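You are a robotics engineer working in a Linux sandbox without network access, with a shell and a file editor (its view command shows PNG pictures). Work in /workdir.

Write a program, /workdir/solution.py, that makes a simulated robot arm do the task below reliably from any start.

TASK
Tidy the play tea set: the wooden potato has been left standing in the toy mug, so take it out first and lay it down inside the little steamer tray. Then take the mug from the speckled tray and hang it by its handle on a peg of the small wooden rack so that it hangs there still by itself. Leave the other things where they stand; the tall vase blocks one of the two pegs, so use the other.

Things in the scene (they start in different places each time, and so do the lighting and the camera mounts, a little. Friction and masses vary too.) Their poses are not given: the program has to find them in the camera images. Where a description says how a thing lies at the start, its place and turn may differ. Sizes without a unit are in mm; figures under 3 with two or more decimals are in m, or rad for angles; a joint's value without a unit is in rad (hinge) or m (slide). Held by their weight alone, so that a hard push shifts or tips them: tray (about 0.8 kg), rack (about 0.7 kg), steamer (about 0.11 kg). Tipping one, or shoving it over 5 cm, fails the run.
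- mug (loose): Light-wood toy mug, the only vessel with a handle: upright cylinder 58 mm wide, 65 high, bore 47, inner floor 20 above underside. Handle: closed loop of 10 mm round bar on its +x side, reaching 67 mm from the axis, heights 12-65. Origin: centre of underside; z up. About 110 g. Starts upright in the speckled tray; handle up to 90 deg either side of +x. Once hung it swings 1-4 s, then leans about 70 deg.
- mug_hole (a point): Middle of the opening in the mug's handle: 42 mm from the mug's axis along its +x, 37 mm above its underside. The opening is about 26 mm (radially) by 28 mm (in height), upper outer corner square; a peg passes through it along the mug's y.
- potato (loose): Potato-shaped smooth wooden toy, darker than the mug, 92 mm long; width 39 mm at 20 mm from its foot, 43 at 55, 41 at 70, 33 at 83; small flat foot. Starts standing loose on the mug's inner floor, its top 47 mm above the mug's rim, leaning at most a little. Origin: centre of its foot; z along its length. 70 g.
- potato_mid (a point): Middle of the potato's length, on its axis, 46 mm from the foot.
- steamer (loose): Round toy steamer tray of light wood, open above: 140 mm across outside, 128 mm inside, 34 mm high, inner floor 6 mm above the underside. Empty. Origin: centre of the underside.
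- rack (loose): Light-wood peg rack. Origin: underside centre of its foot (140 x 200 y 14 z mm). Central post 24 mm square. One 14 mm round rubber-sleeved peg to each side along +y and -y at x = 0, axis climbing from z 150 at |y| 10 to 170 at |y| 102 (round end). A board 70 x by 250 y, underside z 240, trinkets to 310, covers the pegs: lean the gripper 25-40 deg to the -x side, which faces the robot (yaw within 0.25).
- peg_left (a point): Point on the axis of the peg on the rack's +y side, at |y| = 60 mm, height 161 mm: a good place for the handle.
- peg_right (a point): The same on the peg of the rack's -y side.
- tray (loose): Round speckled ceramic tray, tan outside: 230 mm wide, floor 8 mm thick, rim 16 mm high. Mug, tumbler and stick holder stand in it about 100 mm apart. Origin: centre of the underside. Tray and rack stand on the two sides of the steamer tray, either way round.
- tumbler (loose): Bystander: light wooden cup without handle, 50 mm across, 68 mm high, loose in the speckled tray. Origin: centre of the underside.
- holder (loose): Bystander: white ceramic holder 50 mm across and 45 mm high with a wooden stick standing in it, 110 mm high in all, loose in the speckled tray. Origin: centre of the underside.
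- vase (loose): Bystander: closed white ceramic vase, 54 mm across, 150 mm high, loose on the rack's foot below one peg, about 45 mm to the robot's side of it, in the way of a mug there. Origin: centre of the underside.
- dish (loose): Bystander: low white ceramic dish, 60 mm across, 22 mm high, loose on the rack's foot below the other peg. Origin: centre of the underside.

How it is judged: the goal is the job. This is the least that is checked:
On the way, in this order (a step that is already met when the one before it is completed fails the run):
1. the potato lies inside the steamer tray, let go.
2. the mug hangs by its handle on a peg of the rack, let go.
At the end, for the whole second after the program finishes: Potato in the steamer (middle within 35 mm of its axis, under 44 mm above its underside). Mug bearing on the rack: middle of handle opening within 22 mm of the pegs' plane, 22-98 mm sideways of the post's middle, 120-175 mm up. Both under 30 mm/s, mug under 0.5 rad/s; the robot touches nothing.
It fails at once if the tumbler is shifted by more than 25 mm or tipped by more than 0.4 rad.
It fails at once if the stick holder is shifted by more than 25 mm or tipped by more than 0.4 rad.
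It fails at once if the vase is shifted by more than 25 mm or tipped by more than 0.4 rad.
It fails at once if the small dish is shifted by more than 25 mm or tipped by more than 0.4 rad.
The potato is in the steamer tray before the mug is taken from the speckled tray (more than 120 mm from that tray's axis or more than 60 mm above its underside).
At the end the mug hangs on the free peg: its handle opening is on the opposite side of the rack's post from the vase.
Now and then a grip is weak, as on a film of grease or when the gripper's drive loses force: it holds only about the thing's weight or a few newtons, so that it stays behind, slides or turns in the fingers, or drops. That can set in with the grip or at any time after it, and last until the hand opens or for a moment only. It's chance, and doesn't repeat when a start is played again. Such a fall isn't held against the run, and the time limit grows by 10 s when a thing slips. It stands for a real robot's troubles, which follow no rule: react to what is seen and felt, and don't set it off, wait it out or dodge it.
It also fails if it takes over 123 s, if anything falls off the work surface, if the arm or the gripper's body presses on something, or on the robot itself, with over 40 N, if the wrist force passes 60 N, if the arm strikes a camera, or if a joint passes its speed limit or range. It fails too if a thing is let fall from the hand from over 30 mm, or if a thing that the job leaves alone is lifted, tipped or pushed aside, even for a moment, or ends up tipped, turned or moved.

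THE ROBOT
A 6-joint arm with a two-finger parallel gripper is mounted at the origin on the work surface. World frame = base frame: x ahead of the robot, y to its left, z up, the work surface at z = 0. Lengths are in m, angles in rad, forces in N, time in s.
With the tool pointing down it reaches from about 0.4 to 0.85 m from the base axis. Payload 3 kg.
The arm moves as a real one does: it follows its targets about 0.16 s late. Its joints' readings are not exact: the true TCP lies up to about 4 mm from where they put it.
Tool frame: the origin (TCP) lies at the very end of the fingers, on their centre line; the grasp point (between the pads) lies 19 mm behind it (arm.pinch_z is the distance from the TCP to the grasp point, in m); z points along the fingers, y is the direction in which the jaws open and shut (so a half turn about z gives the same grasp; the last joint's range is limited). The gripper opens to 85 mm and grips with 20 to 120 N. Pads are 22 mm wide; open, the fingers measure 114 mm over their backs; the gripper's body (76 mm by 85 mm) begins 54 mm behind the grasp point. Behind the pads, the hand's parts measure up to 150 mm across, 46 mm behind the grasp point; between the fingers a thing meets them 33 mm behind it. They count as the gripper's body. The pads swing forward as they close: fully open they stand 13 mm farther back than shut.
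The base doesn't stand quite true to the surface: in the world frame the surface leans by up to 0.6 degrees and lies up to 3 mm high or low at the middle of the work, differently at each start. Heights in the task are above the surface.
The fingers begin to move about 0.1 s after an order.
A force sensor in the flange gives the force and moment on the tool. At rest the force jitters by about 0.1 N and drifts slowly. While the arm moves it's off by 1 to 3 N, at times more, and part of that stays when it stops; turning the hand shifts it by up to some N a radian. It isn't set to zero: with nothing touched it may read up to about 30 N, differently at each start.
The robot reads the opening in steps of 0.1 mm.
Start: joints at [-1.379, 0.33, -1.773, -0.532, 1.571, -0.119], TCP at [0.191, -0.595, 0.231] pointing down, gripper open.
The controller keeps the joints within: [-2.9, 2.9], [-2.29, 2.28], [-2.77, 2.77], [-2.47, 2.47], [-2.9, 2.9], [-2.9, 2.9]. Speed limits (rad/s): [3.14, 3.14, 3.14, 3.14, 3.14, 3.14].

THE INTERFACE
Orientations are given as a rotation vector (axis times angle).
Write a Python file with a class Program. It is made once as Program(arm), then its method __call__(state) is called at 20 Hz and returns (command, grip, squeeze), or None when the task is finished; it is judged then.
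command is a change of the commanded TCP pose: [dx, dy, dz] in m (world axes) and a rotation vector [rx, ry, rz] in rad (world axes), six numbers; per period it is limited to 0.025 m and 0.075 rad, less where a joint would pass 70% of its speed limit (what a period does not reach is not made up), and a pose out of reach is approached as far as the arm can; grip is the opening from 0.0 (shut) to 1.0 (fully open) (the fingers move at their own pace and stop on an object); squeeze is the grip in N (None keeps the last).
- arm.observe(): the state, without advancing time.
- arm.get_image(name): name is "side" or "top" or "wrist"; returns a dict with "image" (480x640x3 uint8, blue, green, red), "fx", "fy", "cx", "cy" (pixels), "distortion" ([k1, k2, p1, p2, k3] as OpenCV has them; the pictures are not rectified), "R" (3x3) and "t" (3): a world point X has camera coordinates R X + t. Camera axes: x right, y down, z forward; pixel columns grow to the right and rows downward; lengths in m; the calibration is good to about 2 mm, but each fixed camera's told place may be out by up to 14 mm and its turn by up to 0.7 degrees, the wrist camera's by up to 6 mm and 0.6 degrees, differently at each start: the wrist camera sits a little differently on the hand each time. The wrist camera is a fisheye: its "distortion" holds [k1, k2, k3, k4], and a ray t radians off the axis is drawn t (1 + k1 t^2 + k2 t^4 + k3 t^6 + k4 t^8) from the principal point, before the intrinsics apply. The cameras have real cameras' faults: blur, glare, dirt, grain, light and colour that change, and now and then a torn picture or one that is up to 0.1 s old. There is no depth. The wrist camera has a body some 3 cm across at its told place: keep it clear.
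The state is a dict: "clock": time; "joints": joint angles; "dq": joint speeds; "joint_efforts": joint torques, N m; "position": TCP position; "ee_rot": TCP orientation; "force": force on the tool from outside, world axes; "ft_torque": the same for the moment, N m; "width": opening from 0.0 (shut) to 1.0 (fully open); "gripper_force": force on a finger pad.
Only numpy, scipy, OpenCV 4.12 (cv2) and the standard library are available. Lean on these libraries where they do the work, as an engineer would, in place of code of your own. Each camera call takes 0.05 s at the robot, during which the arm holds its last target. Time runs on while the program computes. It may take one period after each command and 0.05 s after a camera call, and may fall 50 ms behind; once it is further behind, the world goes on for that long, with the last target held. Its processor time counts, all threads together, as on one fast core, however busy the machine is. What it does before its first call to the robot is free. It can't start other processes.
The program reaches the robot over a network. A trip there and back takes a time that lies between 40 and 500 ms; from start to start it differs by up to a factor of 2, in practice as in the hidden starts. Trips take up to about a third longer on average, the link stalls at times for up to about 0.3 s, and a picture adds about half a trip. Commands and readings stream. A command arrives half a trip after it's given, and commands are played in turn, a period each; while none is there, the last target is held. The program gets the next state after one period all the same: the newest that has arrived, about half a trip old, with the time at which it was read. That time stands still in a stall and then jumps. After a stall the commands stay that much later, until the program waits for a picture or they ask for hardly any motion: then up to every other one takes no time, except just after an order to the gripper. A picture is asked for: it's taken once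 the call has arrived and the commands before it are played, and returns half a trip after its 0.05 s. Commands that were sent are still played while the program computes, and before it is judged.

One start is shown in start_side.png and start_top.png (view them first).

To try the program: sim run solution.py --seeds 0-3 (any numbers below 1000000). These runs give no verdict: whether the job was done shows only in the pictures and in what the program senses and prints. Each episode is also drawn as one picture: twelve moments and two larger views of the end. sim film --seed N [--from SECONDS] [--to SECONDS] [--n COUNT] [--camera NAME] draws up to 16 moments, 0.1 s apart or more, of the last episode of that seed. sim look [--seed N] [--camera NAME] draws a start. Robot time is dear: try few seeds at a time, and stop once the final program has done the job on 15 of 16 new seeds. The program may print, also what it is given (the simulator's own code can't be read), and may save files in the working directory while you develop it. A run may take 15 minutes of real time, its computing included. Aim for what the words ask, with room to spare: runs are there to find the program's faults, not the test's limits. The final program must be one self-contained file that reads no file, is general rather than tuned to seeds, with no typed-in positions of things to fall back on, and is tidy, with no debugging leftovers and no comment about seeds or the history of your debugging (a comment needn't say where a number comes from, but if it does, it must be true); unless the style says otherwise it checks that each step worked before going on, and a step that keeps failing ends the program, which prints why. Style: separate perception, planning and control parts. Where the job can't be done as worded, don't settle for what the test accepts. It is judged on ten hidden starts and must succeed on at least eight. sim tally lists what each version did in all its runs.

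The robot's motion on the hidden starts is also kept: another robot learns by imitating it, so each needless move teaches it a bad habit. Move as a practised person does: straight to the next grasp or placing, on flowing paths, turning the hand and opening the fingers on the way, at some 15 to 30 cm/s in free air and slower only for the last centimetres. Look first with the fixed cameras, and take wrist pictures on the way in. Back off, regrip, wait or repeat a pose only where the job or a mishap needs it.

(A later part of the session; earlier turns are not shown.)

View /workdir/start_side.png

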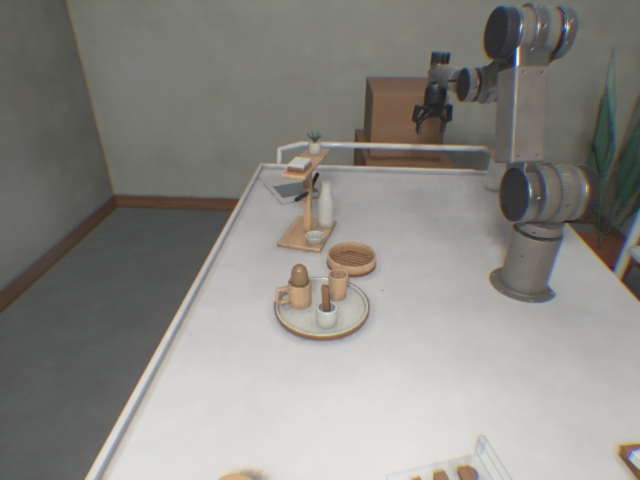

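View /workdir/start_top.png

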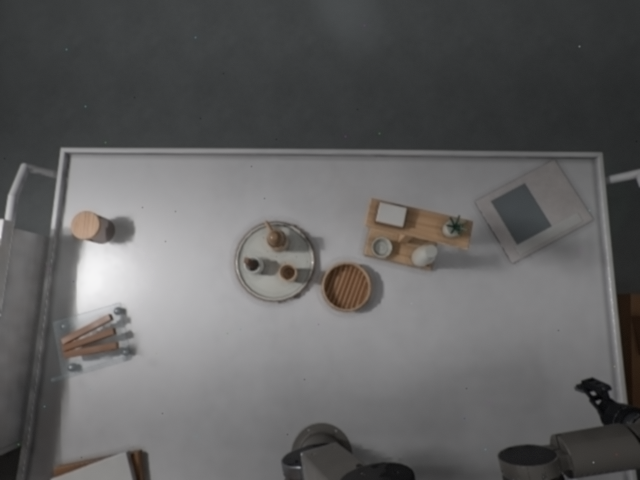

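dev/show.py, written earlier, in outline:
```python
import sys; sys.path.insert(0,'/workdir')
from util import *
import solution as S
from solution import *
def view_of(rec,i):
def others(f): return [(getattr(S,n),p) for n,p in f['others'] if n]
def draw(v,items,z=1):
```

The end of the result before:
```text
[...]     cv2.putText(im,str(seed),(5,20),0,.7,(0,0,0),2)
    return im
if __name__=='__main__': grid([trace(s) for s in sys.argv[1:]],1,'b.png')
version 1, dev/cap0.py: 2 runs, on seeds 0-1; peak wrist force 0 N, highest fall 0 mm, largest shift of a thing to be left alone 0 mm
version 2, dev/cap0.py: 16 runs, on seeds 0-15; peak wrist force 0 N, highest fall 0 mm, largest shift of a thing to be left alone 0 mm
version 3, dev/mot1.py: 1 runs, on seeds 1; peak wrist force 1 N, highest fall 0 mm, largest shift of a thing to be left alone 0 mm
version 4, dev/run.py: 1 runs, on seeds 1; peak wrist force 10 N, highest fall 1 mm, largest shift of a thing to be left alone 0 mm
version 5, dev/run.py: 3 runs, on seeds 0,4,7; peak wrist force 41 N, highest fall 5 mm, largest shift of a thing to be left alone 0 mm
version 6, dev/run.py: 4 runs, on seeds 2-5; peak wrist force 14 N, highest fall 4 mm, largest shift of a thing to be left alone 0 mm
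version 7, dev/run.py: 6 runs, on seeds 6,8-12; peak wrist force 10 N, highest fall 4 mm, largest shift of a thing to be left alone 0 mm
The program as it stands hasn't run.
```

```bash
cd /workdir/dev && export OMP_NUM_THREADS=1 OPENBLAS_NUM_THREADS=1 && cat util.py | head -40; python3 - <<'P'
from show import *
for s in (10,12,9):
    rec=load(f'run_{s}'); L=rec['log']
    print(s)
    out=[]
    for st,t,g,q in L:
        if g==0: out.append('%.2f:%.1f/%.0f'%(st['clock'],st['width']*85,st['gripper_force']))
    print(' '.join(out[:110]))
P
grep -E "shift|seed" all.log | tail -50
```

```text
import pickle, cv2, numpy as np
def load(n):
    f=open(f'/workdir/dev/data/{n}.pkl','rb'); x=pickle.load(f)
    if not (isinstance(x,tuple) and isinstance(x[0],str)): return x
    rec=dict(shots=[],log=[],fits=[])
    while True:
        rec[x[0]].append(x[1])
        try: x=pickle.load(f)
        except Exception: return rec
def grid(T,n,path):
    T=list(T)
    while len(T)%n: T.append(np.zeros_like(T[0]))
    cv2.imwrite('/workdir/pics/'+path,np.vstack([np.hstack(T[i:i+n]) for i in range(0,len(T),n)]))
10
6.69:68.0/0 6.74:68.0/0 6.79:68.0/0 6.83:68.0/0 6.88:68.0/0 6.94:68.0/0 7.02:68.0/0 7.07:68.0/0 7.10:68.0/0 7.14:68.0/0 7.19:68.0/0 7.23:68.0/0 7.28:62.2/0 7.36:51.3/0 7.41:43.8/0 7.46:40.4/40 7.52:40.4/40 7.57:40.4/40 7.62:40.4/40 7.67:40.4/41 7.72:40.4/41 7.77:40.8/27 7.82:41.0/25 7.86:41.0/25 7.91:41.0/25 7.95:41.0/25 8.00:41.0/25 8.07:41.0/25 8.12:41.0/25 8.17:41.0/25 8.22:41.0/23 8.23:41.0/23 8.28:41.0/23 8.32:41.0/23 8.42:41.0/23 8.43:41.0/23 8.46:41.0/23 8.51:41.0/23 8.60:41.0/23 8.67:41.0/23 8.72:41.0/23 8.76:41.0/23 8.81:41.0/23 8.85:41.0/23 8.87:41.0/23 8.92:41.0/23 9.02:41.0/23 9.06:41.0/23 9.11:41.0/24 9.16:41.0/25 9.16:41.0/25 9.21:41.0/25 9.31:41.0/25 9.36:41.0/25 9.42:41.0/25 9.47:41.0/25 9.51:41.0/25 9.56:41.0/25 9.62:41.0/25 9.67:41.0/25 9.72:41.0/25 9.77:41.0/25 9.79:41.0/25 9.84:41.0/25 9.90:41.0/25 9.95:41.0/25 10.00:41.0/25 10.05:41.0/25 10.09:41.0/25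 10.93:40.3/43 10.97:40.3/43 11.04:40.3/43 11.09:40.3/43 11.14:40.3/43 11.19:40.3/43 11.24:40.3/43 11.29:40.3/43 11.35:40.3/43 11.40:40.3/43 11.45:40.3/43 11.50:40.3/43 11.53:40.3/43 11.57:40.3/43 11.62:40.3/43 11.70:40.3/43 11.73:40.3/43 11.78:40.3/43 16.57:76.1/0 16.62:76.1/0 16.67:76.1/0 16.67:76.1/0 16.72:76.1/0 16.77:76.1/0 16.87:76.1/0 16.90:76.1/0 16.95:76.1/0 17.02:76.1/0 17.07:76.1/0 17.08:76.1/0 17.10:76.1/0 17.15:70.3/0 17.26:57.5/47 17.31:57.5/47 17.36:57.5/47 17.40:57.5/47 17.45:57.5/47 17.49:57.5/47 17.54:57.5/47 17.59:57.5/47 17.65:57.5/47
12
7.35:68.0/0 7.40:68.0/0 7.45:68.0/0 7.50:68.0/0 7.51:68.0/0 7.56:68.0/0 7.63:68.0/0 7.70:68.0/0 7.75:68.0/0 7.81:64.5/0 7.86:57.5/0 7.91:50.1/0 7.95:43.8/0 8.00:40.4/40 8.06:40.4/40 8.11:40.4/40 8.16:40.4/40 8.20:40.4/40 8.25:40.4/40 8.30:40.4/40 8.34:40.4/40 8.39:40.4/40 8.45:40.4/40 8.50:40.4/40 8.57:40.4/40 8.62:40.4/40 8.66:40.4/40 8.71:40.4/40 8.76:40.4/40 8.81:40.4/40 8.86:40.4/40 8.91:40.4/40 8.95:40.4/40 9.01:40.4/40 9.06:40.4/40 9.11:40.4/40 9.15:40.4/40 9.20:40.4/40 9.24:40.4/40 9.29:40.4/40 9.34:40.4/40 9.38:40.4/40 9.43:40.4/40 9.48:40.4/40 9.57:40.4/40 9.60:40.4/40 9.65:40.4/40 9.71:40.4/40 9.75:40.4/40 9.80:40.4/40 9.86:40.4/40 9.92:40.4/40 9.96:40.4/40 10.01:40.4/40 10.06:40.4/40 10.10:40.4/40 10.12:40.4/40 10.18:40.4/40 10.21:40.4/40 10.29:40.4/40 10.35:40.6/33 10.40:41.8/6 10.46:40.3/42 11.09:40.3/42 11.14:40.3/42 11.19:40.3/42 11.25:40.3/42 11.29:40.3/42 11.34:40.3/42 11.39:40.3/42 11.44:40.3/42 11.44:40.3/42 11.49:40.3/42 11.59:40.3/42 11.63:40.3/42 11.70:40.3/42 11.74:40.3/42 11.78:40.3/42 11.82:40.3/42 11.86:40.3/42 11.92:40.3/42 11.99:40.3/42 16.60:76.1/0 16.64:76.1/0 16.69:76.1/0 16.76:76.1/0 16.81:76.1/0 16.86:76.1/0 16.91:76.1/0 16.97:76.1/0 17.02:76.1/0 17.06:74.6/0 17.09:70.3/0 17.14:63.3/0 17.21:57.5/46 17.26:57.5/47 17.31:57.5/47 17.35:57.5/47 17.40:57.5/47 17.45:57.5/47 17.50:57.5/47 17.56:57.5/47 17.61:57.5/47 17.65:57.5/47 17.71:57.5/47 17.76:57.5/47 17.80:57.4/48 17.85:57.4/48 17.90:57.4/48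 17.97:57.4/48
9
7.72:68.0/0 7.76:68.0/0 7.81:68.0/0 7.84:68.0/0 7.89:68.0/0 7.97:68.0/0 8.03:68.0/0 8.07:68.0/0 8.12:68.0/0 8.16:68.0/0 8.21:62.2/0 8.27:53.7/0 8.31:47.6/0 8.36:40.8/42 8.41:40.7/40 8.47:40.7/40 8.53:40.7/40 8.57:40.7/40 8.61:40.7/41 8.66:40.7/40 8.72:40.7/40 8.78:40.7/40 8.82:40.7/40 8.87:40.7/40 8.93:40.7/40 8.97:40.7/40 8.98:40.7/40 9.03:40.7/40 9.12:40.7/40 9.15:40.7/40 9.20:40.7/40 9.28:40.7/40 9.30:40.7/40 9.35:40.7/40 9.42:40.7/40 9.47:40.7/40 9.52:40.7/40 9.57:40.7/40 9.61:40.7/40 9.64:40.7/40 9.72:40.7/40 9.77:40.7/40 9.82:40.7/40 9.87:40.7/40 9.92:40.7/40 9.97:40.7/40 10.01:40.7/40 10.06:40.7/40 10.12:40.7/40 10.15:40.7/40 10.17:40.7/40 10.22:40.7/40 10.28:40.7/40 10.34:40.7/40 10.40:40.7/40 10.45:40.7/40 10.50:40.7/40 10.53:40.7/40 10.57:40.7/40 10.62:40.7/40 10.72:40.7/40 10.77:40.7/40 10.81:40.7/40 10.85:40.7/40 10.90:40.7/40 10.97:40.7/40 11.02:40.7/40 11.68:40.7/40 11.71:40.7/40 11.76:40.7/40 11.82:40.7/40 11.86:40.7/40 11.89:40.7/40 11.97:40.7/40 12.02:40.7/40 12.07:40.7/40 12.09:40.7/40 12.12:40.7/40 12.12:40.7/40 12.27:40.7/40 12.32:40.7/40 12.37:40.7/40 12.40:40.7/40 12.45:40.7/40 12.52:40.7/40 17.52:76.1/0 17.56:76.1/0 17.68:76.1/0 17.73:76.1/0 17.80:76.1/0 17.83:76.1/0 17.88:76.1/0 17.93:76.1/0 17.98:71.5/0 18.03:64.5/0 18.08:57.6/45 18.14:57.5/47 18.19:57.5/47 18.24:57.5/47 18.29:57.5/47 18.32:57.5/47 18.38:57.5/47 18.43:57.5/47 18.48:57.5/47 18.54:57.5/47 18.59:57.5/47 18.64:57.5/47 18.70:57.4/48 18.75:57.4/48 18.79:57.4/48
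    [23.8] shift 2.33
    [24.4] shift 2.19
    [25.0] shift 1.68
    [25.6] shift 1.03
    [26.2] shift 0.35
    [26.8] shift 0.6
seed 8: ran (30.84 s, 1.22 s of it while the program computed)
    [23.5] shift 2.31
    [24.1] shift 4.12
    [24.8] shift 2.29
    [25.4] shift 2.75
    [26.1] shift 3.38
    [26.7] shift 1.18
    [27.4] shift 0.08
    [28.1] shift 0.7
seed 9: ran (31.77 s, 1.58 s of it while the program computed)
    [26.3] shift 2.93
    [26.9] shift 1.89
    [27.5] shift 1.46
    [28.0] shift 2.18
    [28.6] shift 0.78
    [29.3] shift 0.75
seed 10: ran (31.26 s, 1.12 s of it while the program computed)
    [23.8] shift 2.68
    [24.6] shift 2.89
    [25.3] shift 2.11
    [26.0] shift 1.08
    [26.8] shift 1.19
    [27.6] shift 0.73
    [28.4] shift 0.35
seed 11: ran (30.82 s, 1.3 s of it while the program computed)
    [24.1] shift 3.03
    [24.8] shift 2.65
    [25.4] shift 1.05
    [26.1] shift 1.5
    [26.8] shift 1.22
    [27.4] shift 0.41
    [28.1] shift 0.16
seed 12: ran (28.19 s, 1.32 s of it while the program computed)
    [23.4] shift 3.03
    [23.9] shift 1.17
    [24.6] shift 1.82
    [25.2] shift 0.12
    [25.7] shift 0.39
seed 6 drawn, picture: /workdir/pics/film_33_6.png
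seed 8 drawn, picture: /workdir/pics/film_33_8.png
seed 9 drawn, picture: /workdir/pics/film_33_9.png
seed 10 drawn, picture: /workdir/pics/film_33_10.png
seed 11 drawn, picture: /workdir/pics/film_33_11.png
seed 12 drawn, picture: /workdir/pics/film_33_12.png
```

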